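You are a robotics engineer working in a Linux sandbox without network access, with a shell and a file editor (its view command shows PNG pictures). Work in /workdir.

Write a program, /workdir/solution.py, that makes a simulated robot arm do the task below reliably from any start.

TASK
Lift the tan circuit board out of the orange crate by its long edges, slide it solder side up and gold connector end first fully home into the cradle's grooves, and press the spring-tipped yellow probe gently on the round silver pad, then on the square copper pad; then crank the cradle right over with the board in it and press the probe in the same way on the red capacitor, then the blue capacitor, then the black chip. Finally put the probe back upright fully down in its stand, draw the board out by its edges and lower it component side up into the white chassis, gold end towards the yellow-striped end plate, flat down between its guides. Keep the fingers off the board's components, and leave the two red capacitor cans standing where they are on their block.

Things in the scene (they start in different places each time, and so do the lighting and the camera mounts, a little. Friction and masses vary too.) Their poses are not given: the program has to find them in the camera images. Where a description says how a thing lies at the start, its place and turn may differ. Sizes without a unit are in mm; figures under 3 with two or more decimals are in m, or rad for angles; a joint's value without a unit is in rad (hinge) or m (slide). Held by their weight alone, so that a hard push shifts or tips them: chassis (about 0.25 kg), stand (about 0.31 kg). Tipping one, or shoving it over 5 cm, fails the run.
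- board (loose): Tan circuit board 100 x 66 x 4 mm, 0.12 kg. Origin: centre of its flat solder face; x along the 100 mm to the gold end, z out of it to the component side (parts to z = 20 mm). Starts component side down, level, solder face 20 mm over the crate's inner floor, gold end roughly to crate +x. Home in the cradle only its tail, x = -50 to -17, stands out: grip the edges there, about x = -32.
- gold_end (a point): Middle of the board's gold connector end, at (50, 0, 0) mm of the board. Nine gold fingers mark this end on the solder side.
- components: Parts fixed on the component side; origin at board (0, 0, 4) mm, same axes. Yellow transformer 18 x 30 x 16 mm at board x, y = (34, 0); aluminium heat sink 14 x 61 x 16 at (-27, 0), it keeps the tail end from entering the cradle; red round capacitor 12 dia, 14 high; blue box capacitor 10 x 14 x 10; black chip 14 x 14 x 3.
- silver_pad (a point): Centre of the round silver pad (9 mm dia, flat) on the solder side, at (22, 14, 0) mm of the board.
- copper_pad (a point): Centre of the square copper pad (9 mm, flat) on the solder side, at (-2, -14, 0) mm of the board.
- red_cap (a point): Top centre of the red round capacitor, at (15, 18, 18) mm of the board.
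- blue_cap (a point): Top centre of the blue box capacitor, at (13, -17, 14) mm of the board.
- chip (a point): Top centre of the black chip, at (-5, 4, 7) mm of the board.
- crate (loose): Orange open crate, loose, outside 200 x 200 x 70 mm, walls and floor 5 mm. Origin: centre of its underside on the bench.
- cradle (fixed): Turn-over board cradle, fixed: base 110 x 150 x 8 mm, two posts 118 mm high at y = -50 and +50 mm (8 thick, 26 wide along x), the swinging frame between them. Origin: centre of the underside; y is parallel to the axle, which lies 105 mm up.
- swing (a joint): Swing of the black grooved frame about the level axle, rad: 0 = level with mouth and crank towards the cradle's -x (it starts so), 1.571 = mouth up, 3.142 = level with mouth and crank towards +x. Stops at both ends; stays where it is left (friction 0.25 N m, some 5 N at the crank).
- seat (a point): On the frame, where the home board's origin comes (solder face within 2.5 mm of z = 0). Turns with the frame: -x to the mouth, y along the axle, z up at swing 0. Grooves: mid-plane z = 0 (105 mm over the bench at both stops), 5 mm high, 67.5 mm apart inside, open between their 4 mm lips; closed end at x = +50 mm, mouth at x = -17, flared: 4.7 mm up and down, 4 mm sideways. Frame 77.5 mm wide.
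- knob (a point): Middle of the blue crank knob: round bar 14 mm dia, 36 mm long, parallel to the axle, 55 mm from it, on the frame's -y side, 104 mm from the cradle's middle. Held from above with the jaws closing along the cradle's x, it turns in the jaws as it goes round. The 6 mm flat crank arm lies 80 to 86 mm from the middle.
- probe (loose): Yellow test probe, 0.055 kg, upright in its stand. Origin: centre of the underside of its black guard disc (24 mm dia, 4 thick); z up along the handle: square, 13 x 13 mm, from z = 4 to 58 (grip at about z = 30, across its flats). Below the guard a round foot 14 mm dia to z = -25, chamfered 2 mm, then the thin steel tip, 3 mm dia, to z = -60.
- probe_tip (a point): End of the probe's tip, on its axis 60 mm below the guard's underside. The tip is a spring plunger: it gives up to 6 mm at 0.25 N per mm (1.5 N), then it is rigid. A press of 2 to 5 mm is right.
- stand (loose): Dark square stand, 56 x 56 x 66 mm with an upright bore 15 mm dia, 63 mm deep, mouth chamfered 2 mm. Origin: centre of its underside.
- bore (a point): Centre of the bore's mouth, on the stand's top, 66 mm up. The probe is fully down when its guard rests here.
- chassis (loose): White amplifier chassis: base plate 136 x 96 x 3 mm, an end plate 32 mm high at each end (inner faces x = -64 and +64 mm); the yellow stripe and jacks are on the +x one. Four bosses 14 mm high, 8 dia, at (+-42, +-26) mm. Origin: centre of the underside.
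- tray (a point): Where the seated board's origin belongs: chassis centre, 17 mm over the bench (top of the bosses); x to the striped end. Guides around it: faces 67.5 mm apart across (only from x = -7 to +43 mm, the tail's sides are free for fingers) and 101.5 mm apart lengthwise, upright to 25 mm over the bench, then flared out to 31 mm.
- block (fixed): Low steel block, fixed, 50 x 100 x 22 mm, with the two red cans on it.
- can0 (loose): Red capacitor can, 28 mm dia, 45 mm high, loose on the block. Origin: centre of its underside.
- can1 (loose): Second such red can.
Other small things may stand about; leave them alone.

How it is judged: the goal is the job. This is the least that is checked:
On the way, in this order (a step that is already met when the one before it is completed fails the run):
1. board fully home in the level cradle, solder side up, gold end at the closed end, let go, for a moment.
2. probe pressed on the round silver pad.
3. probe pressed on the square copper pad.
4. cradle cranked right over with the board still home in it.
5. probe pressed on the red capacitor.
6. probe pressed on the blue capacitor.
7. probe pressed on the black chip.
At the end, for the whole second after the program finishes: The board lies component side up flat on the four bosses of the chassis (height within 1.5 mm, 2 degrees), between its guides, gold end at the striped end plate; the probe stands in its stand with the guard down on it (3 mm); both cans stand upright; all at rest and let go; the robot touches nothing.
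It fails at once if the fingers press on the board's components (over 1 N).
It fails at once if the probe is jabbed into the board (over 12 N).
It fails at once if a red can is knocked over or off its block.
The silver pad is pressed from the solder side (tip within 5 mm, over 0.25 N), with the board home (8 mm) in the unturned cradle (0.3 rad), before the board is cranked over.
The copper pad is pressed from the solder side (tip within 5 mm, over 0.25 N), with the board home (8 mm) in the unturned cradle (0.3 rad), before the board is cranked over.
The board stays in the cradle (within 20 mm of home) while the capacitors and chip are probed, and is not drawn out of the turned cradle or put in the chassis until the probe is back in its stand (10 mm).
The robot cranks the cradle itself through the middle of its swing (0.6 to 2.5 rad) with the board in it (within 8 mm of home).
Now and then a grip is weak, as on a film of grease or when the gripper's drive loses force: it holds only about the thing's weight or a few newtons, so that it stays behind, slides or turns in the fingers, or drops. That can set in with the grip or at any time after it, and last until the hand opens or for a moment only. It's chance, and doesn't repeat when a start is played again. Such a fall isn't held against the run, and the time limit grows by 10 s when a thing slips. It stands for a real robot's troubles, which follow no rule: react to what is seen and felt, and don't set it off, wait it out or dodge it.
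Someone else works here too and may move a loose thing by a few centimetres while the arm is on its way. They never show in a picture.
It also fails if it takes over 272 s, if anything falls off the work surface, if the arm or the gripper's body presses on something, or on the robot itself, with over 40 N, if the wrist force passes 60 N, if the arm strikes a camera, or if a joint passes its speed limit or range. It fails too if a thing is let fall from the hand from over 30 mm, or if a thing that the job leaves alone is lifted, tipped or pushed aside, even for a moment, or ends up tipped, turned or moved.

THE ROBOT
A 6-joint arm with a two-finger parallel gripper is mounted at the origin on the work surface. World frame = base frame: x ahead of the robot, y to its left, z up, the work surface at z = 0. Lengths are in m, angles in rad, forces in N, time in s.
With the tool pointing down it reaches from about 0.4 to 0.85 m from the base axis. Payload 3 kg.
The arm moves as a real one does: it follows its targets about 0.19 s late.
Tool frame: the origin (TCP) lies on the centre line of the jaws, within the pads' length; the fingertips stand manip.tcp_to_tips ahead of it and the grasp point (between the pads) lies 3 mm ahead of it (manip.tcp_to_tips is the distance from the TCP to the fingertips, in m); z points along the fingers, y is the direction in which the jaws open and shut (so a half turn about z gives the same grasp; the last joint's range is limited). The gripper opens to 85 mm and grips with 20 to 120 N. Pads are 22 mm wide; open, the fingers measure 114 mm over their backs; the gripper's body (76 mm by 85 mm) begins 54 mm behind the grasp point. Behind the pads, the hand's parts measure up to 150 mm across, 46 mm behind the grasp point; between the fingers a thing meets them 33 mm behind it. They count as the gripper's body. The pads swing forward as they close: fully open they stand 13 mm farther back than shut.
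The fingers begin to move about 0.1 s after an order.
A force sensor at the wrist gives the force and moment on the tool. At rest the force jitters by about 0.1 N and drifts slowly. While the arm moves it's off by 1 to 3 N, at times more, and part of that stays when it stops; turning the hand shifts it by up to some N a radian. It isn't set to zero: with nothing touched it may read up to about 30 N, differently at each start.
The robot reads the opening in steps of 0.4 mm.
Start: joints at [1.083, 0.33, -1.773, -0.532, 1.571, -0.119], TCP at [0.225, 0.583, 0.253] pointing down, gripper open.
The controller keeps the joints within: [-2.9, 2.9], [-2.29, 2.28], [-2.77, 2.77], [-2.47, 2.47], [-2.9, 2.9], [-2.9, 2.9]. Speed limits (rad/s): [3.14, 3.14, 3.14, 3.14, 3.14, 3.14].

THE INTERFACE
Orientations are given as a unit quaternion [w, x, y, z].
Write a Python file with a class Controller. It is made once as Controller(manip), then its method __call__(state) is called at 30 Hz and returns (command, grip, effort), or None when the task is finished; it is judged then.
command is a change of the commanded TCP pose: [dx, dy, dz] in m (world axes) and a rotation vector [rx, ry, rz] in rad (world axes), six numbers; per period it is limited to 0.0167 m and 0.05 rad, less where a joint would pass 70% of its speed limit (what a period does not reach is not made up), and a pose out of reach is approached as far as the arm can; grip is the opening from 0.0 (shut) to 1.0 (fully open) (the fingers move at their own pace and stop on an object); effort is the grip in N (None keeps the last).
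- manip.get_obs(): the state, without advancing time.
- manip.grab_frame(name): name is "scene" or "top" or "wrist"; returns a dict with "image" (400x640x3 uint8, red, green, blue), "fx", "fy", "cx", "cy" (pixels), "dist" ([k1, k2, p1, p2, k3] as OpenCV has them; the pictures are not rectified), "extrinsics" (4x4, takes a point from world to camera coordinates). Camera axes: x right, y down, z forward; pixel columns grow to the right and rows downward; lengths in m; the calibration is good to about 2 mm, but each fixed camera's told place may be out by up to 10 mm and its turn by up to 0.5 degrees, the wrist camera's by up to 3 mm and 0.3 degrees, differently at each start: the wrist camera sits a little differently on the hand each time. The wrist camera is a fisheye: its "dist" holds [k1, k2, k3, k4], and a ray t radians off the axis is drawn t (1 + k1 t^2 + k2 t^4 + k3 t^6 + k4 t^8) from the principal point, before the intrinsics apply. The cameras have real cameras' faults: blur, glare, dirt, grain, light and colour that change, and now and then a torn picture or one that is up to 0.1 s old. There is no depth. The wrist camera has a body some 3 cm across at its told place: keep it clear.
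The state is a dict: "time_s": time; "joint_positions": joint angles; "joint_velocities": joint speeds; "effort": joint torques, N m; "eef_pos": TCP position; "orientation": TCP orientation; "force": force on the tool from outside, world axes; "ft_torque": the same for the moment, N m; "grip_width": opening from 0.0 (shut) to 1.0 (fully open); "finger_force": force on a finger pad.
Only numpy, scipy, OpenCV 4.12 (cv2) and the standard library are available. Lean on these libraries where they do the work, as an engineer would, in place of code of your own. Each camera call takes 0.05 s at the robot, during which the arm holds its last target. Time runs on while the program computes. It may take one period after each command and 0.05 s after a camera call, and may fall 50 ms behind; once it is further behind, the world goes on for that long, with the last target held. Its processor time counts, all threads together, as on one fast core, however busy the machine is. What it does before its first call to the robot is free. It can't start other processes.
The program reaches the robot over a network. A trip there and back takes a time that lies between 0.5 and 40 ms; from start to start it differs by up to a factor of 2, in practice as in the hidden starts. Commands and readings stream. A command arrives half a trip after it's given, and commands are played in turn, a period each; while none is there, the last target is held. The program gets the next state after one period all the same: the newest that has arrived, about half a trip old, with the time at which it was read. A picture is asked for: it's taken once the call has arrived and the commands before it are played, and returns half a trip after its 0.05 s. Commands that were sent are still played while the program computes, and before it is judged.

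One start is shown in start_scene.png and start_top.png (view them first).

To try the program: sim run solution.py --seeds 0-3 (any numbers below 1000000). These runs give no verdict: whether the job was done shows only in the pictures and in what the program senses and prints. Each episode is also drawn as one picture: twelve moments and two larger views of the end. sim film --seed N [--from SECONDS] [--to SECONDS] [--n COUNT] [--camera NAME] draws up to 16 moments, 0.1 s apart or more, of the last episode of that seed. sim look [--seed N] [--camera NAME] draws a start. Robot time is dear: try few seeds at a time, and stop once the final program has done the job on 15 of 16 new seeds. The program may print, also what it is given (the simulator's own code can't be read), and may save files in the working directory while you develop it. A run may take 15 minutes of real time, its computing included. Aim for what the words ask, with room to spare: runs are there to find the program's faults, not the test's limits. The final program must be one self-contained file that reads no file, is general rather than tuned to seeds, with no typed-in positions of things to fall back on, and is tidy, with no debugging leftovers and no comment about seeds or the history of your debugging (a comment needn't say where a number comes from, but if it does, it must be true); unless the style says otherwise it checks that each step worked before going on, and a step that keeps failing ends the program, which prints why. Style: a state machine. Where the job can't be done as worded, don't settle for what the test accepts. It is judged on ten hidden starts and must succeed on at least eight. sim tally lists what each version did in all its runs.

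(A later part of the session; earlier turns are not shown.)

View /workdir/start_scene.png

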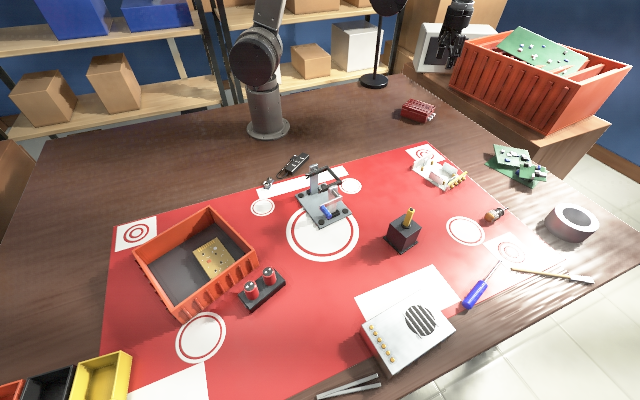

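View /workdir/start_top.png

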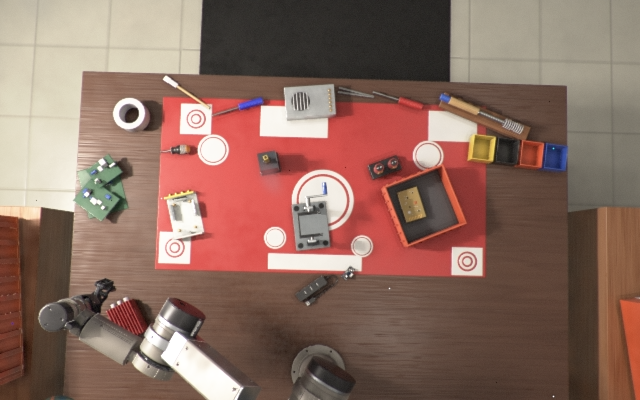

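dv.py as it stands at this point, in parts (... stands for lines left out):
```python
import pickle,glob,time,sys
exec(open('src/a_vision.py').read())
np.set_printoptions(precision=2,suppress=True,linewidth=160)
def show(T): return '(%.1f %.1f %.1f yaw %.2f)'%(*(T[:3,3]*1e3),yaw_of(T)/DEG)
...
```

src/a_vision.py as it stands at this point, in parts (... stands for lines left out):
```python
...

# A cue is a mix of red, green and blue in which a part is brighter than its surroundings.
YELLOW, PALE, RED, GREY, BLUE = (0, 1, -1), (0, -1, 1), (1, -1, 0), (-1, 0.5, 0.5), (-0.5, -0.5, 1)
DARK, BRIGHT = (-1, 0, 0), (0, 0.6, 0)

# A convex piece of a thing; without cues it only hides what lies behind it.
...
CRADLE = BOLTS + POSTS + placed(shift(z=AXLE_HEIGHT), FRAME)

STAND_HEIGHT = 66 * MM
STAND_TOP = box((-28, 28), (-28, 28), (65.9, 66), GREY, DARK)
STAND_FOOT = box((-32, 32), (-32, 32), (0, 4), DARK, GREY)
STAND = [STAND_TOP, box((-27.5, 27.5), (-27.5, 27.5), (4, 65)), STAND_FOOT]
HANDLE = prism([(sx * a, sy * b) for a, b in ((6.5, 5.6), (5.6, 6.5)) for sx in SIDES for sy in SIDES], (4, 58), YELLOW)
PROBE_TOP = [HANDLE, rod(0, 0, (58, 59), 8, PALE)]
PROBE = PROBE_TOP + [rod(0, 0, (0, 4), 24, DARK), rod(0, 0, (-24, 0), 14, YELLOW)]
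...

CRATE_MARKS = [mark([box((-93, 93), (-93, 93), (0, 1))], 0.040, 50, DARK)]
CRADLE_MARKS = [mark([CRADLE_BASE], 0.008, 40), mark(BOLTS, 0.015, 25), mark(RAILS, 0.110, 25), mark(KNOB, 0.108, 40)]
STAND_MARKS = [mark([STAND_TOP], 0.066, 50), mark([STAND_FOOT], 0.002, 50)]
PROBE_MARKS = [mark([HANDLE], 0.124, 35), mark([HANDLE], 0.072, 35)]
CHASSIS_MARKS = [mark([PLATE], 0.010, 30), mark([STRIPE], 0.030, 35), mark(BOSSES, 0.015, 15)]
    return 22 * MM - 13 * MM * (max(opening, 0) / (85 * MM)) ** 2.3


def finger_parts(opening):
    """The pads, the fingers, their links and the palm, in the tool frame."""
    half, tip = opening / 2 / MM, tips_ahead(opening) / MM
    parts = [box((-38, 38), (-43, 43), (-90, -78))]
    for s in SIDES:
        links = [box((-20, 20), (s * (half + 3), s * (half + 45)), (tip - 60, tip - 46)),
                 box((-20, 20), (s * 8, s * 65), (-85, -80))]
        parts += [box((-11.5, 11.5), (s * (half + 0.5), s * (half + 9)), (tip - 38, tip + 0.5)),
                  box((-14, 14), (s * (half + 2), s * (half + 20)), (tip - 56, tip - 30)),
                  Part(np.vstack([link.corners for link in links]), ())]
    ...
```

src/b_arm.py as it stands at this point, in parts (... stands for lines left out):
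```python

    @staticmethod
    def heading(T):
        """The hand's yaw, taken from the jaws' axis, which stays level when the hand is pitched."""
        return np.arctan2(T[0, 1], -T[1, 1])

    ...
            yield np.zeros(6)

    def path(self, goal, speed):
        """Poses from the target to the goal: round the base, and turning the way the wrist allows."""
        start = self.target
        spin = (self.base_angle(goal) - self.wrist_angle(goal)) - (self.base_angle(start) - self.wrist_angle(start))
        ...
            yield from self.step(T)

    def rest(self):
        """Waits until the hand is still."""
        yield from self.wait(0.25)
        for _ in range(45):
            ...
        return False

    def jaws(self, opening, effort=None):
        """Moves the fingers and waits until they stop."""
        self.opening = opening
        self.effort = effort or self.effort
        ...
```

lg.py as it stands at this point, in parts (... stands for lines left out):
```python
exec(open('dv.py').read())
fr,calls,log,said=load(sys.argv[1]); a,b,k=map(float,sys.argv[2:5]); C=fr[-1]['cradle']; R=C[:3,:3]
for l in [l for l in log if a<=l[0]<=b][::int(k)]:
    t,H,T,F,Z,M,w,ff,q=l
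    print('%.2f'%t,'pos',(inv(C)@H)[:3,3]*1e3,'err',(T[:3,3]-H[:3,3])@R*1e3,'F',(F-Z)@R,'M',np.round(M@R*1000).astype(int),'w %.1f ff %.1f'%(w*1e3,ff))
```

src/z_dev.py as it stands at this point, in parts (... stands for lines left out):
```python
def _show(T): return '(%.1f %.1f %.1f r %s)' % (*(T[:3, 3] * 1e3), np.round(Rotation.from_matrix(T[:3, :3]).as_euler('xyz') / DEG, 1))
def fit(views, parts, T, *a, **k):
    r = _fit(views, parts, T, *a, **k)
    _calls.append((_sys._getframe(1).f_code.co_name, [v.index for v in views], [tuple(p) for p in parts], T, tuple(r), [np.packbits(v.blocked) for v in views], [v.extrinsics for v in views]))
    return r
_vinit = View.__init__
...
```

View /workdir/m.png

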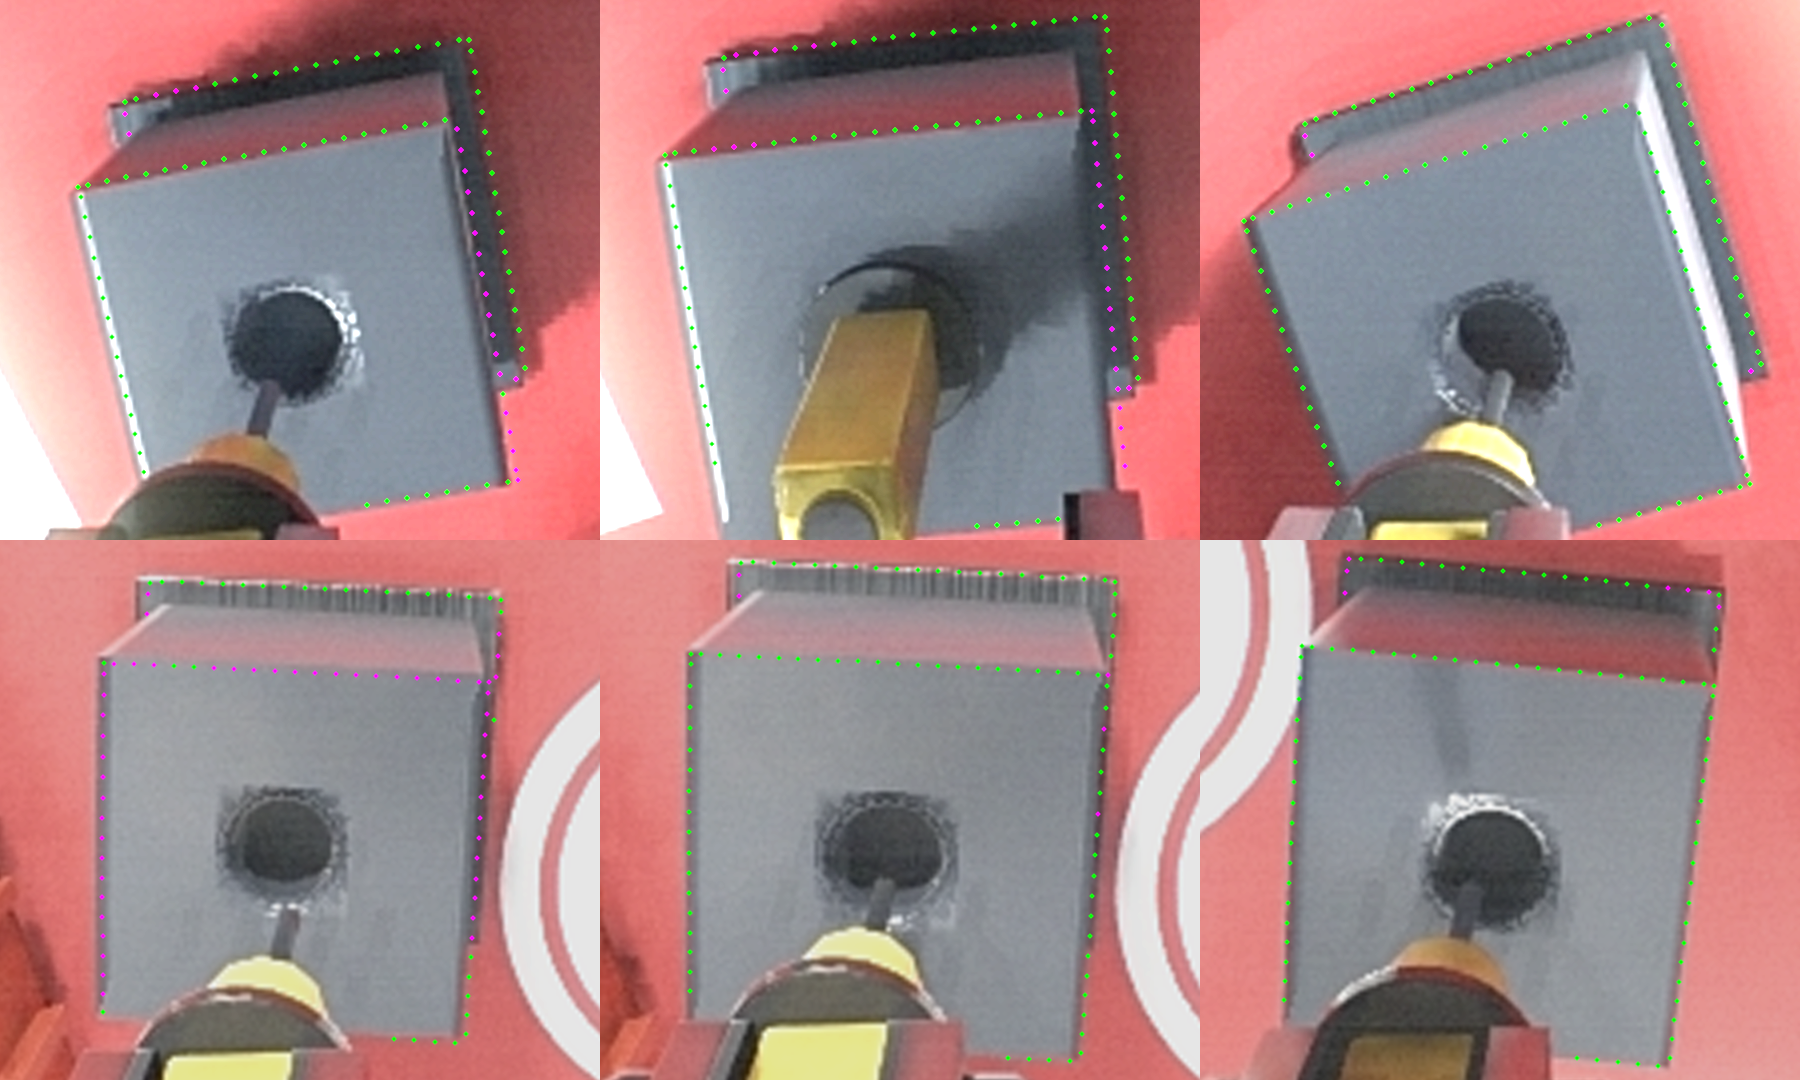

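```bash
cd /workdir; python3 - <<'E'
s=open('src/a_vision.py').read()
s=s.replace("DARK, BRIGHT = (-1, 0, 0), (0, 0.6, 0)","DARK, DIM, BRIGHT = (-1, 0, 0), (-0.35, 0, 0), (0, 0.6, 0)")
s=s.replace("(65.9, 66), GREY, DARK)","(65.9, 66), GREY, DIM)").replace("box((-32, 32), (-32, 32), (0, 4), DARK, GREY)","box((-33, 33), (-33, 33), (0, 4), GREY, DIM)")
s=s.replace("HANDLE = prism","BORE = rod(0, 0, (66, 66.1), 16, DARK)\nHANDLE = prism")
s=s.replace("mark([STAND_TOP], 0.066, 50), mark([STAND_FOOT], 0.002, 50)","mark([STAND_TOP], 0.066, 35), mark([STAND_FOOT], 0.002, 35)")
s=s.replace("def finger_parts(opening):","def finger_parts(opening, sides=SIDES):").replace("parts = [box((-38, 38), (-43, 43), (-90, -78))]\n    for s in SIDES:","parts = [box((-33, 33), (-43, 43), (-90, -78))]\n    for s in sides:")
s=s.replace("(s * (half + 0.5), s * (half + 9))","(s * (half + 1), s * (half + 9))")
open('src/a_vision.py','w').write(s)
E
cat > src/b_arm.py <<'E'


# ------------------------------------------------------------------ motion

FULL_OPENING = 85 * MM
SHOULDER_OFFSET = 0.07419
# Per joint: the fixed pose that leads to it and its axis. The last pose leads on to the TCP.
LINKS = (
    (np.eye(4), (0, 0, 1)),
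    (shift(0, SHOULDER_OFFSET, 0.27552), (0, 1, 0)),
    (shift(z=0.3619), (0, -1, 0)),
    (shift(z=0.31484), (0, 1, 0)),
    (shift(z=0.23202) @ turn(z=-np.pi / 2), (0, 0, 1)),
    (turn(y=np.pi / 2), (0, 0, 1)),
)
TOOL = shift(z=0.2049) @ turn(z=np.pi)
JOINT_LIMITS = np.array([2.9, 2.28, 2.77, 2.47, 2.9, 2.9]) - 0.04
REACH = (0.38, 0.84)

# A joint that reverses sticks until its servo's integrator has swung across the friction.
# A short overshoot of the command, of this area (rad s) from rest, swings it across at once.
FRICTION_AREA = np.array([1.1, 1.1, 1.1, 1.1, 0.75, 0.65]) * 1e-3
INTEGRAL_TIME = 0.2


def forward(joints):
    """The TCP pose and its Jacobian."""
    T, axes, origins = np.eye(4), [], []
    for (link, axis), angle in zip(LINKS, joints):
        T = T @ link @ pose(rotvec=np.multiply(axis, angle))
        axes.append(T[:3, :3] @ axis)
        origins.append(T[:3, 3])
    T = T @ TOOL
    return T, np.hstack([np.cross(axes, T[:3, 3] - np.array(origins)), axes]).T


def inverse(goal, joints):
    """Joint angles for a TCP pose, from nearby ones."""
    for _ in range(6):
        T, jacobian = forward(joints)
        error = np.concatenate(gap(T, goal))
        if norm(error) < 1e-7:
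            break
        joints = joints + np.clip(np.linalg.lstsq(jacobian, error, rcond=1e-3)[0], -0.3, 0.3)
    return joints


def ease(t):
    return t * t * (3 - 2 * t)


class GripLost(Exception):
    """The fingers have closed on nothing where they held something."""


class Arm:
    """Motion primitives: generators that set the target and yield once per period."""

    def __init__(self):
        self.state = self.target = self.joints = self.sent = None
        self.trim = np.zeros(6)
        self.direction = np.zeros(6)
        self.wound = np.zeros(6)
        self.opening = FULL_OPENING
        self.effort = 40.0
        self.holding = None  # width of the thing in the fingers
        self.forces = deque(maxlen=8)
        self.poses = deque(maxlen=4)
        self.zero = np.zeros(3)

    def update(self, state):
        self.state = state
        rotvec = Rotation.from_quat(state["orientation"], scalar_first=True).as_rotvec()
        self.poses.append(pose(state["eef_pos"], rotvec))
        self.forces.append(np.array(state["force"]))
        if self.target is None:
            self.joints = self.sent = np.array(state["joint_positions"])
            self.target = forward(self.joints)[0]

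    def command(self):
        """This period's pose change, within the robot's limits and with friction fed forward."""
        joints = inverse(self.target, self.joints)
        self.lean(joints - self.joints)
        self.joints = joints
        boost = (self.direction * FRICTION_AREA - self.wound) / INTEGRAL_TIME
        self.wound += boost * PERIOD
        change = joints + self.trim + boost - self.sent
        before, jacobian = forward(self.sent)
        twist = jacobian @ change
        excess = max(1, norm(twist[:3]) / 0.016, norm(twist[3:]) / 0.048, np.abs(change).max() / 0.068)
        self.sent = self.sent + change / excess
        return np.concatenate(gap(before, forward(self.sent)[0]))

    def lean(self, motion):
        self.direction = np.where(np.abs(motion) > 1e-5, np.sign(motion), self.direction)

    @property
    def hand(self):
        return self.poses[-1]

    @property
    def width(self):
        return self.state["grip_width"] * FULL_OPENING

    def force(self, periods=2):
        return np.mean(list(self.forces)[-periods:], axis=0) - self.zero

    def tare(self):
        self.zero = np.mean(list(self.forces)[-6:], axis=0)

    @staticmethod
    def base_angle(T):
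        return np.arctan2(T[1, 3], T[0, 3]) - np.arcsin(SHOULDER_OFFSET / max(norm(T[:2, 3]), 0.1))

    @staticmethod
    def heading(T):
        """The hand's yaw, taken from the jaws' axis, which stays level when the hand is pitched."""
        return np.arctan2(T[0, 1], -T[1, 1])

    def wrist_angle(self, T):
        return wrap(self.base_angle(T) - self.heading(T))

    def wrist_travel(self, T):
        return abs(self.wrist_angle(T) - self.wrist_angle(self.target))

    def can_reach(self, T):
        joints = np.array([self.base_angle(T), 0.4, -1.8, -0.63, np.pi / 2, self.wrist_angle(T)])
        joints = inverse(T, inverse(T, joints))
        return close_to(forward(joints)[0], T, MM, DEG) and np.all(np.abs(joints) < JOINT_LIMITS)

    def tick(self):
        yield
        if self.holding and self.width < self.holding - 5 * MM:
            self.holding = None
            raise GripLost

    def wait(self, seconds):
        for _ in range(round(seconds / PERIOD)):
            yield from self.tick()

    def path(self, goal, speed):
        """Poses from the target to the goal: round the base, and turning the way the wrist allows."""
        start = self.target
        spin = (self.base_angle(goal) - self.wrist_angle(goal)) - (self.base_angle(start) - self.wrist_angle(start))
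        tilt = gap(turn(z=spin) @ start, goal)[1]
        a, b = (np.array([norm(T[:2, 3]), np.arctan2(T[1, 3], T[0, 3]), T[2, 3]]) for T in (start, goal))
        distance = norm((b - a) * (1, max(a[0], b[0]), 1))
        seconds = 1.5 * max(distance / speed, abs(spin) / 1.35, norm(tilt) / 0.8, self.wrist_travel(goal) / 1.9)
        count = int(max(seconds, np.sqrt(6 * distance / 1.5), 0.1) / PERIOD) + 1
        for u in ease(np.arange(1, count + 1) / count):
            radius, bearing, height = a + u * (b - a)
            T = turn(*(u * tilt)) @ turn(z=u * spin) @ start
            T[:3, 3] = radius * np.cos(bearing), radius * np.sin(bearing), height
            yield T

    def move(self, goal, speed=0.4, limit=np.inf):
        """Moves to the goal; stops and returns False if the force on the hand passes the limit."""
        for self.target in self.path(goal, speed):
            yield from self.tick()
            if norm(self.force()) > limit:
                self.halt()
                return False
        return True

    def halt(self):
        self.target = self.hand

    def rest(self):
        """Waits until the hand is still."""
        yield from self.wait(0.25)
        for _ in range(45):
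            if close_to(self.poses[0], self.hand, 0.25 * MM, 1e-3):
                break
            yield from self.tick()

    def settle(self):
        """In free space: waits until the hand is on its target, trimming a lasting error, and zeroes the force."""
        yield from self.rest()
        for period in range(1, 55):
            if close_to(self.hand, self.target, 0.5 * MM, 0.2 * DEG):
                break
            if period % 22 == 0:
                error = self.joints - self.state["joint_positions"]
                self.trim += error
                self.lean(error * (np.abs(error) > 3e-4))
            yield from self.tick()
        self.tare()

    def follow(self, poses, stop, give=0.25 * MM):
        """Follows poses, giving way sideways (m/s per N). Returns whether the stop force ended it."""
        offset, direction, last = np.zeros(3), np.zeros(3), self.target
        poses = list(poses)
        for T in poses + poses[-1:] * 8:
            step, last = T[:3, 3] - last[:3, 3], T
            if norm(step) > 1e-6:
                direction = step / norm(step)
            force = self.force()
            against = -force @ direction
            sideways = force + against * direction
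            if against > stop or norm(sideways) > 32:
                self.halt()
                return True
            offset += give * PERIOD * sideways * max(0.0, 1 - 1.5 / max(norm(sideways), 1e-6))
            self.target = shift(*offset) @ T
            yield from self.tick()
        return False

    def push(self, move, speed, stop, give=0.25 * MM):
        """Follows a straight line."""
        count = int(norm(move) / speed / PERIOD) + 1
        line = [shift(*(np.asarray(move) * (i + 1) / count)) @ self.target for i in range(count)]
        return (yield from self.follow(line, stop, give))

    def relax(self):
        """Gives way to the force on the hand until little is left."""
        for _ in range(25):
            force = self.force()
            if norm(force) < 3.0:
                break
            self.target = shift(*(0.15 * MM * PERIOD * force)) @ self.target
            yield from self.tick()

    def jaws(self, opening):
        """Moves the fingers and waits until they stop."""
        self.opening, self.holding = opening, None
        widths = deque([np.inf], maxlen=5)
        yield from self.wait(0.2)
        for _ in range(60):
            widths.append(self.width)
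            if np.ptp(widths) < 0.3 * MM:
                break
            yield from self.tick()

    def grasp(self, width, effort):
        """Closes the fingers; returns whether they hold something of the width."""
        self.effort = effort
        yield from self.jaws(0.0)
        if abs(self.width - width) > 3.5 * MM:
            return False
        self.holding = self.width
        yield from self.relax()
        return True
E
cat > src/c_job.py <<'E'


# --------------------------------------------------------------------- job

BOARD_WIDTH = 66 * MM
BOARD_GRIP_X = -33 * MM
BOARD_OPENING = 78 * MM
BOARD_BITE = 7.5 * MM  # fingertips past the board's mid-plane
PINCH = (0, 0, tips_ahead(BOARD_WIDTH) - BOARD_BITE)  # where the pads hold the board, in the tool frame
CRATE_FLOOR = 5 * MM
BOARD_HEIGHT = 20 * MM  # with its components
TRAY_HEIGHT = 17 * MM
STANDOFF = 71 * MM  # from home to where the board is just clear of the cradle's mouth

HANDLE_WIDTH = 13 * MM
PROBE_GRIP = shift(z=33 * MM) @ FLIP  # the hand in the probe's frame
PROBE_OPENING = 45 * MM
TIP_LENGTH = 60 * MM
TIP_STIFFNESS = 250.0
PRESS_DEPTH = 3.5 * MM

KNOB_WIDTH = 14 * MM
KNOB_OPENING = 40 * MM

CLEAR_HEIGHT = 0.135  # above everything on the bench
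MAX_SETBACKS = 5

TestPoint = namedtuple("TestPoint", "name swing place")
TEST_POINTS = (
    TestPoint("silver pad", 0.0, (22, 14, 0)),
    TestPoint("copper pad", 0.0, (-2, -14, 0)),
    TestPoint("red capacitor", np.pi, (15, 18, 18)),
    TestPoint("blue capacitor", np.pi, (13, -17, 14)),
    TestPoint("black chip", np.pi, (-5, 4, 7)),
)


class Setback(Exception):
    """A step did not work out; the machine goes on in the given state, or repeats the step."""

    def __init__(self, reason, state=None):
        super().__init__(reason)
        self.state = state


def require(condition, reason, state=None):
    if not condition:
        raise Setback(reason, state)


def degrees(stop, step, start=0):
    return np.arange(start, stop, step) * DEG


def solder_side_up(board):
    return board[2, 2] < 0


def lying(xy, yaw, floor, solder_up):
    """The pose of a board that lies flat on a floor."""
    return downward((*xy[:2], floor + BOARD_HEIGHT), yaw) if solder_up else upright((*xy[:2], floor), yaw)


def board_grips(board):
    """The two hand poses that take a board by its edges from above; the first has the camera over it."""
    pinch = board @ shift(BOARD_GRIP_X, 0, 2 * MM) @ (np.eye(4) if solder_side_up(board) else FLIP)
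    clearance = pinch[2, 3] - BOARD_BITE - 0.8 * MM
    return [pinch @ turn(z=half) @ shift(z=min(0.0, clearance) - PINCH[2]) for half in (0, np.pi)]


def best_fit(views, parts, guesses, freedom, reaches=(12, 6, 3), spacing=5):
    return max((fit(views, parts, T, freedom, reaches, spacing=spacing) for T in guesses), key=lambda f: f.count * f.share)


class Controller:
    """The state machine. A state is a generator that yields once per period and returns the next state."""

    def __init__(self, manip):
        self.manip = manip
        self.arm = Arm()
        self.mount = np.eye(4)  # correction of the wrist camera's told pose
        self.cradle = self.crate = self.stand = self.chassis = self.board = self.probe = None
        self.swing = 0.0
        self.board_fell = False
        self.held = None  # pose of the held thing in the tool frame
        self.on_loss = None  # the state to go to if the held thing is lost
        self.to_test = deque(TEST_POINTS)
        self.machine = self.run()

    def __call__(self, state):
        self.arm.update(state)
        if next(self.machine, True):
            return None
        return self.arm.command(), self.arm.opening / FULL_OPENING, self.arm.effort

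    def run(self):
        setbacks = Counter()
        state = self.survey
        while state:
            self.say(state.__name__)
            try:
                state = yield from state()
                continue
            except GripLost:
                self.arm.halt()
                setback = Setback("the thing slipped out of the fingers", self.on_loss)
            except Setback as raised:
                setback = raised
            self.say(f"{state.__name__}: {setback}")
            setbacks[state] += 1
            if setbacks[state] > MAX_SETBACKS:
                self.say(f"giving up, {state.__name__} keeps failing: {setback}")
                return
            state = setback.state or state
        self.say("done")

    def say(self, text):
        print(f"{self.arm.state['time_s']:6.1f} s  {text}")

    def next_in_cradle(self):
        """What comes next while the board is home in the cradle and the hand is empty."""
        if self.swing != self.wanted_swing():
            return self.crank
        return self.pick_probe if self.to_test else self.draw_board

    def wanted_swing(self):
        return self.to_test[0].swing if self.to_test else np.pi

    # ---- moving

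    def go(self, goal, speed=0.4, limit=20.0):
        if not (yield from self.arm.move(goal, speed, limit)):
            yield from self.arm.move(shift(z=0.01) @ self.arm.target, 0.05)
            raise Setback("the hand bumped into something")

    def rise(self, height):
        lift = height - self.arm.target[2, 3]
        if lift > 2 * MM:
            yield from self.arm.move(shift(z=lift) @ self.arm.target, 0.25)

    def travel(self, goal, hanging=25 * MM, opening=None):
        """Goes up, across and down; hanging is how far the hand or its load may reach below the TCP."""
        height = CLEAR_HEIGHT + hanging
        yield from self.rise(height)
        self.arm.opening = opening or self.arm.opening
        yield from self.go(shift(z=max(0.0, height - goal[2, 3])) @ goal)
        if height > goal[2, 3]:
            yield from self.go(goal, 0.2)
        yield from self.arm.rest()

    def descend(self, grip):
        """Comes down on a grip, ready to stop at a light touch."""
        self.arm.tare()
        yield from self.go(grip, 0.08, 8.0)
        yield from self.arm.settle()

    def viewpoint(self, xy, yaw, height, ahead=25 * MM):
        """A hand pose, at the nearest yaw the wrist allows, that has the point in plain view."""
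        hand = downward((*xy[:2], height), yaw)
        excess = self.arm.wrist_angle(hand) - np.clip(self.arm.wrist_angle(hand), -2.6, 2.6)
        hand = hand @ turn(z=-excess) @ shift(x=-ahead)
        hand[:2, 3] *= np.clip(norm(hand[:2, 3]), *REACH) / norm(hand[:2, 3])
        return hand

    def handiest(self, hands):
        """Of equivalent hand poses, the one that the wrist reaches soonest."""
        return min(hands, key=lambda T: self.arm.wrist_travel(T) + 10 * (abs(self.arm.wrist_angle(T)) > 2.4))

    # ---- looking

    def look(self, blockers=(), fingers=SIDES):
        hand = placed(self.arm.hand, finger_parts(self.arm.width, fingers))
        return View(self.manip.grab_frame("wrist"), self.mount, hand + list(blockers))

    def look_past(self, load):
        return self.look(placed(self.arm.hand @ self.held, load))

    @staticmethod
    def scan(view, marks, yaws, taken=()):
        """Searches the whole work area in the top camera's view, away from the things already found."""
        def allowed(x, y):
            free = [np.hypot(x - T[0, 3], y - T[1, 3]) > 0.095 for T in taken]
            return np.all([np.hypot(x, y) > 0.36, np.hypot(x, y) < 0.86, *free], axis=0)

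        return search(view, marks, (0.53, 0), (0.32, 0.62), yaws, 4 * MM, allowed)

    def frame_pose(self, swing):
        return self.cradle @ shift(z=AXLE_HEIGHT) @ turn(y=swing)

    def home_pose(self):
        """The board home in the frame, midway between the grooves' lips."""
        return self.frame_pose(self.swing) @ shift(SEAT_X, 0, 2 * MM) @ FLIP

    def cradle_blockers(self):
        return placed(self.frame_pose(self.swing), FRAME)

    def measure_swing(self, view):
        """Finds the swing from the knob and the rails; near a stop it is taken to be at the stop."""
        guesses = [self.frame_pose(a) for a in (self.swing, *degrees(181, 10))]
        found = best_fit([view], FRAME, guesses, (0, 0, 0, 0, 0.1, 0), spacing=4)
        require(found.count > 12, "the crank is not to be seen")
        along = (inv(self.cradle) @ found.pose)[:3, 0]
        swing = wrap(np.arctan2(-along[2], along[0]) - np.pi / 2) + np.pi / 2
        self.swing = 0.0 if swing < 2.5 * DEG else np.pi if swing > 177.5 * DEG else swing

    def find_board(self):
        """Finds the board lying near where it was last seen, at the same height and the same side up."""
        view, known = self.look(), self.board
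        flat = np.eye(4) if known[2, 2] > 0 else FLIP
        score, rough = search(view, [mark([SLAB], known[2, 3], 40)], known[:2, 3], 0.07, degrees(180, 6), 2 * MM)
        outline = fit([view], [SLAB], shift(z=known[2, 3]) @ rough @ flat, ON_BENCH).pose
        ends = [outline, outline @ turn(z=np.pi)]
        features = PADS if solder_side_up(known) else COMPONENTS
        evidence = [contrast_of(view, features, T) + 15 * close_to(T, known, 0.06, 30 * DEG) * self.board_seen for T in ends]
        found = fit([view], BOARD, ends[np.argmax(evidence)], ON_BENCH)
        require(score > 0.3 and found.share > 0.5, "the board is not to be seen", self.seek_board)
        self.board, self.board_seen = found.pose, True

    def find_board_in_cradle(self):
        """Updates the board's pose and returns how far it is from home."""
        guesses = [self.home_pose() @ shift(x=-out * MM) for out in (0, 8, 16, 24, 32, 40)]
        found = best_fit([self.look(self.cradle_blockers())], BOARD, guesses, (0.005, 0.001, 0, 0, 0, 0.01))
        require(found.share > 0.45, "the board is not in the cradle", self.seek_board)
        self.board = found.pose
        return -(inv(self.home_pose()) @ self.board)[0, 3]

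    def find_stand(self, view, marks):
        score, rough = search(view, marks, self.stand[:2, 3], 0.07, degrees(90, 7.5), 2 * MM)
        require(score > 0.25, "the stand is not to be seen")
        return rough

    def find_empty_stand(self):
        view = self.look_past(PROBE + [rod(0, 0, (-60, -24), 4)])
        found = best_fit([view], STAND + [BORE], [self.find_stand(view, STAND_MARKS), self.stand], ON_BENCH, (8, 4, 3))
        require(found.share > 0.45, "the stand does not match its picture")
        self.stand = found.pose

    def find_probe(self):
        """Finds the stand and the probe in it; returns how far the probe is from fully down."""
        view = self.look()
        rough = self.find_stand(view, STAND_MARKS + PROBE_MARKS)
        stand = fit([view], STAND + placed(shift(z=STAND_HEIGHT), [rod(0, 0, (0, 58), 20)]), rough, ON_BENCH)
        require(stand.share > 0.45, "the stand does not match its picture")
        self.stand = stand.pose
        guesses = [self.stand @ shift(z=STAND_HEIGHT) @ turn(z=yaw) for yaw in degrees(90, 22.5)]
        found = best_fit([view], PROBE_TOP, guesses, (0.001, 0.001, 0, 0, 0, 0.5), (6, 3, 2), 3)
        require(found.share > 0.55, "the probe is not down in its stand", self.seek_probe)
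        self.probe = found.pose

    def find_chassis(self, view):
        yaws = yaw_of(self.chassis) + degrees(33, 4, -32)
        score, rough = search(view, CHASSIS_MARKS, self.chassis[:2, 3], 0.07, yaws, 2 * MM)
        found = fit([view], CHASSIS, rough, ON_BENCH)
        require(score > 0.25 and found.count > 40, "the chassis is not to be seen")
        self.chassis = found.pose

    def board_slip(self, blockers=()):
        """Looks at the board in the hand and takes any slip into account; returns its size in m."""
        view, hand = self.look(blockers), self.arm.hand
        freedom = (0.004, 0.001, 0.003, 0.005, 0.05, 0.01)
        found = fit([view], BOARD, hand @ self.held, freedom, (12, 6, 3))
        if found.share < 0.7:
            down = -np.sign(self.held[0, 0])
            guesses = [hand @ shift(*PINCH) @ shift(z=slide) @ turn(y=down * droop) @ inv(shift(*PINCH)) @ self.held
                       for droop in degrees(100, 8, -8) for slide in (0, 6 * MM)]
            found = best_fit([view], BOARD, [found.pose] + guesses, freedom, (12, 8, 5, 3))
        require(found.share > 0.45, "the board is not to be seen in the hand", self.set_board_down)
        seen = inv(hand) @ found.pose
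        ends = [(BOARD_GRIP_X, 0, 0), (50 * MM, 0, 0)]
        slip = norm(apply(seen, ends) - apply(self.held, ends), axis=1).max()
        if slip > 1.8 * MM:
            self.held = seen
        return slip

    def droop(self):
        """The angle by which the gold end has sunk in the fingers."""
        return np.arctan2(self.held[2, 0], abs(self.held[0, 0]))

    def check_board_grip(self, most_droop):
        """Requires that the board is held well enough to go on; returns whether it has slipped."""
        slip = self.board_slip()
        x, _, z = apply(inv(self.held), PINCH)
        require(abs(self.droop()) < most_droop and -42 * MM < x < -29 * MM and abs(z - 2 * MM) < 5 * MM,
                "the board has slipped in the fingers", self.set_board_down)
        return slip > 1.8 * MM

    def probe_slip(self):
        """Looks at the probe in the hand and takes any slip into account; returns how far the tip has moved."""
        view, hand = self.look(fingers=(1,)), self.arm.hand
        freedom = (0.001, 0.0005, 0.004, 0.003, 0.03, 0.01)
        found = fit([view], PROBE, hand @ self.held, freedom, spacing=3)
        if found.share < 0.65:
            guesses = [hand @ turn(y=tilt) @ self.held @ shift(z=-slide * MM)
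                       for slide in range(-4, 50, 7) for tilt in (-0.25, 0, 0.25)]
            found = best_fit([view], PROBE, [found.pose] + guesses, freedom, spacing=3)
        seen = inv(hand) @ found.pose
        tip = (0, 0, -TIP_LENGTH)
        slip = norm(apply(seen, tip) - apply(self.held, tip))
        if found.share < 0.4 or slip < 3 * MM:
            return 0.0
        self.held = seen
        return slip

    # ---- states: getting to know the bench

    def survey(self):
        """Rough places from the top camera."""
        yield from self.arm.wait(0.2)
        self.arm.tare()
        view = View(self.manip.grab_frame("top"))

        def locate(name, marks, yaws, taken=()):
            score, T = self.scan(view, marks, yaws, taken)
            require(score > 0.35, f"the top camera does not show the {name}")
            return T

        self.crate = locate("crate", CRATE_MARKS, degrees(90, 5))
        self.cradle = locate("cradle", CRADLE_MARKS, degrees(360, 10), [self.crate])
        self.chassis = locate("chassis", CHASSIS_MARKS, degrees(360, 10), [self.crate, self.cradle])
        self.stand = locate("stand", STAND_MARKS + PROBE_MARKS, degrees(90, 15), [self.crate, self.cradle, self.chassis])
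        height = CRATE_FLOOR + BOARD_HEIGHT
        board = search(view, [mark([SLAB], height, 40, YELLOW)], self.crate[:2, 3], 0.07, degrees(180, 12), 4 * MM)[1]
        self.board, self.board_seen = lying(board[:2, 3], yaw_of(board), CRATE_FLOOR, True), False
        return self.calibrate

    def calibrate(self):
        """Three views of the cradle, a quarter turn apart, give its pose and the wrist camera's true place."""
        views = []
        for quarter in (0, -1, -2):
            yaw = yaw_of(self.cradle) + quarter * np.pi / 2
            yield from self.travel(self.viewpoint(self.cradle[:2, 3], yaw, 0.195, 15 * MM))
            yield from self.arm.settle()
            views.append(self.look())
        yaws = yaw_of(self.cradle) + degrees(16, 3, -15)
        rough = search(views[0], CRADLE_MARKS, self.cradle[:2, 3], 0.04, yaws, 2 * MM)[1]
        found = fit(views, CRADLE, rough, ON_BENCH, (12, 6, 3, 3), (0.002,) * 3 + (0.003,) * 3)
        require(found.share > 0.55, "the cradle does not match its pictures")
        self.cradle, self.mount = found.pose, found.mount @ self.mount
        return self.pick_board

    # ---- states: the board

    def grasp_board(self, grip):
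        yield from self.descend(grip)
        if not (yield from self.arm.grasp(BOARD_WIDTH, 45.0)):
            yield from self.arm.jaws(BOARD_OPENING)
            raise Setback("the fingers missed the board")
        self.held, self.on_loss = inv(grip) @ self.board, self.seek_board

    def pick_board(self):
        hand = self.handiest([downward(self.board[:3, 3], yaw_of(self.board) + half) for half in (0, np.pi)])
        yield from self.travel(self.viewpoint(self.board[:2, 3], yaw_of(hand), 0.17), opening=BOARD_OPENING)
        self.find_board()
        grips = [T for T in board_grips(self.board) if self.arm.can_reach(T)]
        require(grips, "the board lies out of reach")
        yield from self.travel(shift(z=0.045) @ grips[0])
        planned = self.board
        self.find_board()
        require(close_to(planned, self.board, 4 * MM, 3 * DEG), "the board has been moved")
        yield from self.grasp_board(min(board_grips(self.board), key=self.arm.wrist_travel))
        yield from self.arm.move(shift(z=0.015) @ self.arm.target, 0.08)
        yield from self.arm.wait(0.5)
        self.check_board_grip(4 * DEG)
        return self.insert_board if self.to_test else self.seat_board

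    def set_board_down(self):
        """Lays a board that has slipped back where it lay, or in the crate, to take it afresh."""
        solder_up = self.held[2, 2] > 0
        if norm(gap(self.arm.hand @ self.held, self.board)[0]) > 0.04 or self.board[2, 3] > 0.04:
            spots = [lying(self.crate[:2, 3], yaw_of(self.crate) + yaw, CRATE_FLOOR, solder_up) for yaw in degrees(360, 90)]
            backward = int(self.held[0, 0] < 0)
            spots = [T for T in spots if all(self.arm.can_reach(board_grips(T)[i]) for i in (0, backward))]
            self.board = min(spots, key=lambda T: self.arm.wrist_travel(board_grips(T)[backward]))
            yield from self.travel(shift(z=0.2) @ board_grips(self.board)[backward], 0.09)
            self.board_slip()
        level = min(board_grips(self.board), key=self.arm.wrist_travel)
        arc = self.laying_arc(level)
        self.arm.effort = 20.0
        yield from self.arm.move(shift(z=0.004) @ arc[0], 0.1, 8.0)
        yield from self.arm.rest()
        self.arm.tare()
        yield from self.arm.follow(arc, 15.0)
        yield from self.arm.jaws(BOARD_OPENING)
        return self.pick_board

    def laying_arc(self, level):
        """Hand poses that lay the held board flat at self.board, pivoting it on its gold end."""
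        corners = np.vstack([part.corners for part in BOARD]) - apply(inv(self.held), PINCH)
        floor = apply(self.board, np.vstack([part.corners for part in BOARD]))[:, 2].min()
        length = corners[:, 0].max()
        along, across = self.board[:3, 0], np.cross((0, 0, 1), self.board[:3, 0])
        poses = []
        for droop in np.linspace(self.droop(), 0, 10 + int(abs(self.droop()) * 75)):
            turned = corners @ (turn(*(droop * across)) @ self.board)[:3, :3].T
            T = shift(*(length * (1 - np.cos(droop)) * along)) @ level
            T[2, 3] = max(floor - turned[:, 2].min() + PINCH[2], floor + tips_ahead(BOARD_WIDTH) + MM)
            poses.append(T)
        return poses

    def seek_board(self):
        yield from self.arm.jaws(BOARD_OPENING)
        yield from self.rise(0.25)
        yield from self.arm.rest()
        self.look()
        self.manip.grab_frame("scene")
        return None

    def seek_probe(self):
        return (yield from self.seek_board())

    def insert_board(self):
        def hand_at(out):
            return self.home_pose() @ shift(x=-out) @ inv(self.held)

        inward = self.home_pose()[:3, 0]
        yield from self.travel(shift(z=0.115) @ hand_at(STANDOFF), 0.09)
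        self.check_board_grip(20 * DEG)
        for _ in range(3):
            yield from self.go(hand_at(STANDOFF), 0.2, 8.0)
            yield from self.arm.settle()
            if not self.check_board_grip(20 * DEG):
                break
        else:
            raise Setback("the board keeps sinking in the fingers", self.set_board_down)
        blocked = yield from self.arm.push((STANDOFF - 0.040) * inward, 0.025, 8.0)
        self.board_slip(self.cradle_blockers())
        gold_end = apply(inv(self.home_pose()) @ self.arm.hand @ self.held, (50 * MM, 0, 0))
        if not blocked and abs(gold_end[2]) < 3 * MM:
            yield from self.arm.push(0.035 * inward, 0.035, 15.0)
        out = -(inv(self.home_pose()) @ self.arm.hand @ self.held)[0, 3]
        if out > 0.025:
            yield from self.arm.push((out - STANDOFF) * inward, 0.03, 15.0)
            raise Setback("the board did not enter the grooves")
        return (yield from self.push_home())

    def push_home(self):
        """Pushes the held board against the closed end and lets go."""
        out = -(inv(self.home_pose()) @ self.arm.target @ self.held)[0, 3]
        yield from self.arm.push((out + 2 * MM) * self.home_pose()[:3, 0], 0.01, 5.0)
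        yield from self.arm.jaws(BOARD_OPENING)
        return self.check_board_home

    def hover_over_tail(self):
        yield from self.travel(shift(z=0.055) @ board_grips(self.home_pose())[0], opening=BOARD_OPENING)
        return self.find_board_in_cradle()

    def check_board_home(self):
        out = yield from self.hover_over_tail()
        require(out < 1.5 * MM, f"the board is {out / MM:.1f} mm short of home", self.reseat_board)
        return self.next_in_cradle()

    def reseat_board(self):
        yield from self.hover_over_tail()
        yield from self.grasp_board(board_grips(self.board)[0])
        return (yield from self.push_home())

    def draw_board(self):
        yield from self.hover_over_tail()
        yield from self.grasp_board(board_grips(self.board)[0])
        outward = -self.home_pose()[:3, 0]
        yield from self.arm.push(0.03 * outward, 0.035, 15.0)
        if self.board_slip(self.cradle_blockers()) > 3 * MM:
            yield from self.push_home()
            raise Setback("the board slid in the fingers")
        out = -(inv(self.home_pose()) @ self.arm.target @ self.held)[0, 3]
        if (yield from self.arm.push((STANDOFF - out) * outward, 0.035, 15.0)):
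            raise Setback("the board jammed in the grooves", self.insert_board)
        return self.seat_board

    def seat_board(self):
        def hand_at(x, y, z):
            return self.chassis @ shift(x, y, TRAY_HEIGHT + z) @ inv(self.held)

        require(self.held[0, 0] > 0, "the board is held the wrong way round for the chassis", self.set_board_down)
        yield from self.travel(hand_at(0, 0.09, 0.2), 0.09)
        self.check_board_grip(12 * DEG)
        self.find_chassis(self.look_past(BOARD))
        yield from self.go(hand_at(0, 0.07, 0.125))
        yield from self.arm.rest()
        beside = self.look_past(BOARD)
        self.find_chassis(beside)
        yield from self.go(hand_at(-0.02, 0, 0.12))
        yield from self.go(hand_at(-0.02, 0, 0.035), 0.2, 8.0)
        yield from self.arm.rest()
        self.check_board_grip(12 * DEG)
        above = self.look_past(BOARD)
        stripe = fit([above], [STRIPE], self.chassis, (0.002, 0.002, 0, 0, 0, 0.02), (5, 3))
        require(stripe.share > 0.5 and close_to(stripe.pose, self.chassis, 3 * MM, 2 * DEG), "the chassis has been moved")
        self.chassis = fit([beside, above], CHASSIS, self.chassis, ON_BENCH, (4, 3)).pose
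        yield from self.go(hand_at(0, 0, 0.02), 0.1, 8.0)
        yield from self.arm.settle()
        blocked = yield from self.arm.push((0, 0, -0.017), 0.015, 6.0)
        if not blocked:
            yield from self.arm.push((0, 0, -0.006), 0.006, 3.0)
        yield from self.arm.rest()
        height = (self.arm.hand @ self.held)[2, 3] - TRAY_HEIGHT
        require(height < 3 * MM, f"the board stopped {height / MM:.1f} mm above the bosses")
        yield from self.arm.jaws(BOARD_OPENING)
        return self.check_board_seated

    def check_board_seated(self):
        tray = self.chassis @ shift(z=TRAY_HEIGHT)
        yield from self.rise(0.1)
        yield from self.go(self.viewpoint(tray[:2, 3], yaw_of(tray), 0.12, 0.04))
        yield from self.arm.rest()
        found = fit([self.look()], BOARD, tray, (0.003, 0.003, 0.003, 0.03, 0.03, 0.03))
        self.say(f"seated {_show(inv(tray) @ found.pose)} {found.share}")
        return None

    # ---- states: the crank

    def knob_grip(self, swing):
        knob = apply(self.frame_pose(swing), (-CRANK_RADIUS, KNOB_Y, 0))
        return downward(knob, yaw_of(self.cradle) - np.pi / 2)

    def crank(self):
        goal = self.wanted_swing()
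        grip = self.knob_grip(self.swing)
        yield from self.travel(shift(z=0.045) @ grip, 0.035, KNOB_OPENING)
        yield from self.descend(grip)
        self.on_loss = self.check_swing
        if (yield from self.arm.grasp(KNOB_WIDTH, 20.0)):
            count = 20 + int(abs(goal - self.swing) * 40)
            swings = self.swing + (goal - self.swing) * 0.97 * ease(np.linspace(0, 1, count))
            start = self.arm.target @ inv(grip)
            if not (yield from self.arm.follow((start @ self.knob_grip(a) for a in swings), 30.0)):
                yield from self.arm.push((0, 0, -0.022), 0.012, 20.0)
                self.swing = goal
        return self.check_swing

    def check_swing(self):
        yield from self.arm.jaws(KNOB_OPENING)
        yield from self.rise(self.arm.target[2, 3] + 0.03)
        above = apply(self.cradle, (0, -0.02, 0))
        yield from self.travel(self.viewpoint(above, yaw_of(self.cradle) - np.pi, 0.225, 0.02), 0.06, BOARD_OPENING)
        self.measure_swing(self.look())
        require(self.swing == self.wanted_swing(), f"the cradle stands at {self.swing:.2f} rad", self.crank)
        return self.check_board_home

    # ---- states: the probe

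    def probe_grips(self):
        return [self.probe @ turn(z=yaw) @ PROBE_GRIP for yaw in degrees(360, 90)]

    def holding_probe_at(self, tip):
        """The hand pose, at its present heading, that holds the probe upright with its tip at a point."""
        across = (self.arm.target @ self.held)[:2, 1]
        probe = upright(np.add(tip, (0, 0, TIP_LENGTH)), np.arctan2(-across[0], across[1]))
        return probe @ inv(self.held)

    def carry_probe(self, tip):
        """Lifts the tip clear, carries it across and lowers it to a point."""
        hand = self.holding_probe_at(tip)
        yield from self.travel(hand, hand[2, 3] - tip[2] + 5 * MM)

    def pick_probe(self):
        yield from self.travel(self.viewpoint(self.stand[:2, 3], yaw_of(self.arm.target), 0.19), opening=PROBE_OPENING)
        self.find_probe()
        yield from self.travel(shift(z=0.062) @ self.handiest(self.probe_grips()))
        planned = self.probe
        self.find_probe()
        require(norm(gap(planned, self.probe)[0]) < 4 * MM, "the stand has been moved")
        yield from self.descend(min(self.probe_grips(), key=self.arm.wrist_travel))
        if not (yield from self.arm.grasp(HANDLE_WIDTH, 40.0)):
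            yield from self.arm.jaws(PROBE_OPENING)
            raise Setback("the fingers missed the probe")
        self.held, self.on_loss = inv(PROBE_GRIP), self.seek_probe
        yield from self.arm.push((0, 0, 0.028), 0.05, 10.0)
        if self.probe_slip():
            yield from self.arm.push((0, 0, STAND_HEIGHT - (self.arm.target @ self.held)[2, 3]), 0.02, 3.0)
            yield from self.arm.jaws(PROBE_OPENING)
            raise Setback("the probe slid in the fingers")
        return self.press

    def press(self):
        point = self.to_test[0]
        spot = apply(self.board, np.array(point.place) * MM)
        yield from self.carry_probe(spot + (0, 0, 0.012))
        require(not self.probe_slip(), "the probe has slipped in the fingers", self.stow_probe)
        yield from self.go(self.holding_probe_at(spot + (0, 0, 0.002)), 0.04, 5.0)
        yield from self.arm.settle()
        yield from self.arm.wait(0.2)
        self.arm.tare()
        step, depth = 0.002 + PRESS_DEPTH, 0.0
        for _ in range(4):
            yield from self.arm.push((0, 0, -step), 0.007, 1.4, 0.0)
            yield from self.arm.wait(0.45)
            depth = self.arm.force(8)[2] / TIP_STIFFNESS
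            if depth > 2.4 * MM:
                break
            step = min(PRESS_DEPTH - depth, 2 * MM)
        yield from self.arm.move(shift(z=0.008) @ self.arm.target, 0.04)
        require(depth > 2 * MM, f"the probe did not meet the {point.name}")
        self.say(f"pressed the {point.name} by {depth / MM:.1f} mm")
        self.to_test.popleft()
        return self.press if self.to_test and self.wanted_swing() == self.swing else self.stow_probe

    def stow_probe(self):
        def over_bore(height):
            return self.stand[:3, 3] + (0, 0, STAND_HEIGHT + height)

        yield from self.carry_probe(over_bore(0.075))
        self.probe_slip()
        self.find_empty_stand()
        yield from self.carry_probe(over_bore(0.012))
        planned = self.stand
        self.find_empty_stand()
        require(norm(gap(planned, self.stand)[0]) < 4 * MM, "the stand has been moved")
        self.probe_slip()
        yield from self.go(self.holding_probe_at(over_bore(0.004)), 0.05, 5.0)
        yield from self.arm.settle()
        for distance, speed, stop in ((0.012, 0.02, 2.0), (0.022, 0.05, 5.0), (0.026, 0.025, 6.0), (0.008, 0.008, 3.0)):
            if (yield from self.arm.push((0, 0, -distance), speed, stop)):
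                break
        height = (self.arm.hand @ self.held)[2, 3] - STAND_HEIGHT
        require(height < 0.012, f"the probe stopped {height / MM:.0f} mm short of its seat")
        yield from self.arm.jaws(PROBE_OPENING)
        return self.check_probe_stowed

    def check_probe_stowed(self):
        yield from self.rise(0.16)
        yield from self.travel(self.viewpoint(self.stand[:2, 3], self.arm.heading(self.arm.target), 0.17, 0.015))
        self.find_probe()
        return self.next_in_cradle()
E
sed -i 's/np.array(st\[.joint_positions.\])))/np.array(st["joint_positions"]), s.arm.joints, s.arm.sent, np.array(st["effort"])))/' src/z_dev.py; sed -i 's/t,H,T,F,Z,M,w,ff,q=l/t,H,T,F,Z,M,w,ff,q=l[:9]/' lg.py
sed -i "s/_calls.append((_sys._getframe(1).f_code.co_name,/_calls.append((next(n for n in (_sys._getframe(k).f_code.co_name for k in range(1, 5)) if n not in ('<genexpr>', 'best_fit')),/" src/z_dev.py
sh mk.sh && time sim run dev.py --seeds 0-3
```

```text
seed 0: ran (156.82 s, 3.28 s of it while the program computed)
  peaks (forces smoothed over 0.04 s; joint_speed as a share of its limit): {'wrist_N': 39.67, 'joint_speed': 0.53}
  printed:
       0.0 s  survey
    data/run_633275972
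       0.2 s  calibrate
      10.8 s  pick_board
      21.2 s  pick_board: the board has slipped in the fingers
      21.2 s  set_board_down
      22.9 s  pick_board
      28.5 s  pick_board: the board has slipped in the fingers
      28.5 s  set_board_down
      30.3 s  pick_board
      37.1 s  insert_board
      45.8 s  check_board_home
      47.0 s  pick_probe
      53.7 s  press
      59.3 s  pressed the silver pad by 2.7 mm
      59.3 s  press
      63.7 s  pressed the copper pad by 3.5 mm
      63.7 s  stow_probe
      72.1 s  check_probe_stowed
      73.4 s  crank
      79.2 s  check_swing
      82.9 s  check_swing: the cradle stands at 0.14 rad
      82.9 s  crank
      89.1 s  check_swing
      92.7 s  check_swing: the cradle stands at 0.17 rad
      92.7 s  crank
      98.9 s  check_swing
     102.5 s  check_swing: the cradle stands at 0.20 rad
     102.5 s  crank
     110.0 s  check_swing
     113.5 s  check_swing: the cradle stands at 1.00 rad
     113.5 s  crank
     124.4 s  check_swing
     128.2 s  check_board_home
     129.8 s  check_board_home: the board is 1.6 mm short of home
     129.8 s  reseat_board
     133.8 s  check_board_home
     134.9 s  check_board_home: the board is 1.7 mm short of home
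     134.9 s  reseat_board
     138.9 s  check_board_home
     140.0 s  check_board_home: the board is 1.7 mm short of home
     140.0 s  reseat_board
     143.9 s  check_board_home
     145.1 s  check_board_home: the board is 1.8 mm short of home
     145.1 s  reseat_board
     149.1 s  check_board_home
     150.2 s  check_board_home: the board is 1.7 mm short of home
     150.2 s  reseat_board
     154.3 s  check_board_home
     155.4 s  check_board_home: the board is 1.8 mm short of home
     155.4 s  giving up, check_board_home keeps failing: the board is 1.8 mm short of home
seed 1: ran (108.4 s, 2.69 s of it while the program computed)
  peaks (forces smoothed over 0.04 s; joint_speed as a share of its limit): {'wrist_N': 47.82, 'joint_speed': 0.54}
  printed:
       0.0 s  survey
    data/run_632344932
       0.2 s  calibrate
      10.6 s  pick_board
      17.1 s  insert_board
      27.4 s  check_board_home
      28.6 s  pick_probe
      34.5 s  press
      39.7 s  pressed the silver pad by 3.5 mm
      39.7 s  press
      45.0 s  pressed the copper pad by 3.5 mm
      45.0 s  stow_probe
      53.6 s  check_probe_stowed
      54.9 s  crank
      61.8 s  check_swing
      65.2 s  check_swing: the cradle stands at 0.98 rad
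      65.2 s  crank
      76.0 s  check_swing
      79.8 s  check_board_home
      81.3 s  check_board_home: the board is 1.6 mm short of home
      81.3 s  reseat_board
      85.4 s  check_board_home
      86.5 s  check_board_home: the board is 1.6 mm short of home
      86.5 s  reseat_board
      90.4 s  check_board_home
      91.6 s  check_board_home: the board is 1.7 mm short of home
      91.6 s  reseat_board
      95.6 s  check_board_home
      96.7 s  check_board_home: the board is 1.7 mm short of home
      96.7 s  reseat_board
     100.7 s  check_board_home
     101.8 s  check_board_home: the board is 1.7 mm short of home
     101.8 s  reseat_board
     105.8 s  check_board_home
     106.9 s  check_board_home: the board is 1.7 mm short of home
     106.9 s  giving up, check_board_home keeps failing: the board is 1.7 mm short of home
seed 2: ran (121.45 s, 2.7 s of it while the program computed)
  peaks (forces smoothed over 0.04 s; joint_speed as a share of its limit): {'wrist_N': 45.93, 'joint_speed': 0.54}; upsets: ['chassis was moved 19 mm at 33.3 s']
  printed:
       0.0 s  survey
    data/run_632327329
       0.2 s  calibrate
      10.7 s  pick_board
      19.2 s  insert_board
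      28.4 s  check_board_home
      29.4 s  pick_probe
      35.1 s  press
      40.5 s  pressed the silver pad by 2.6 mm
      40.5 s  press
      45.8 s  pressed the copper pad by 3.8 mm
      45.8 s  stow_probe
      54.1 s  check_probe_stowed
      55.3 s  crank
      61.3 s  check_swing
      64.9 s  check_swing: the cradle stands at 0.11 rad
      64.9 s  crank
      71.2 s  check_swing
      74.8 s  check_swing: the cradle stands at 0.16 rad
      74.8 s  crank
      81.2 s  check_swing
      84.7 s  check_swing: the cradle stands at 0.15 rad
      84.7 s  crank
      91.0 s  check_swing
      94.5 s  check_swing: the cradle stands at 0.14 rad
      94.5 s  crank
     102.1 s  check_swing
     105.6 s  check_swing: the cradle stands at 1.00 rad
     105.6 s  crank
     116.0 s  check_swing
     119.8 s  check_swing: the cradle stands at 2.82 rad
     119.8 s  giving up, check_swing keeps failing: the cradle stands at 2.82 rad
seed 3: ran (73.24 s, 0.92 s of it while the program computed)
  peaks (forces smoothed over 0.04 s; joint_speed as a share of its limit): {'wrist_N': 27.13, 'joint_speed': 0.43}
  printed:
       0.0 s  survey
    data/run_632934487
       0.2 s  calibrate
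      10.5 s  pick_board
      19.1 s  pick_board: the hand bumped into something
      19.1 s  pick_board
      29.6 s  pick_board: the hand bumped into something
      29.6 s  pick_board
      40.2 s  pick_board: the hand bumped into something
      40.2 s  pick_board
      50.8 s  pick_board: the hand bumped into something
      50.8 s  pick_board
      61.4 s  pick_board: the hand bumped into something
      61.4 s  pick_board
      71.9 s  pick_board: the hand bumped into something
      71.9 s  giving up, pick_board keeps failing: the hand bumped into something
seed 0 drawn, picture: /workdir/pics/film_20_0.png
seed 1 drawn, picture: /workdir/pics/film_20_1.png
seed 2 drawn, picture: /workdir/pics/film_20_2.png
seed 3 drawn, picture: /workdir/pics/film_20_3.png
4 run

real	5m2.710s
user	0m0.035s
sys	0m0.017s
```

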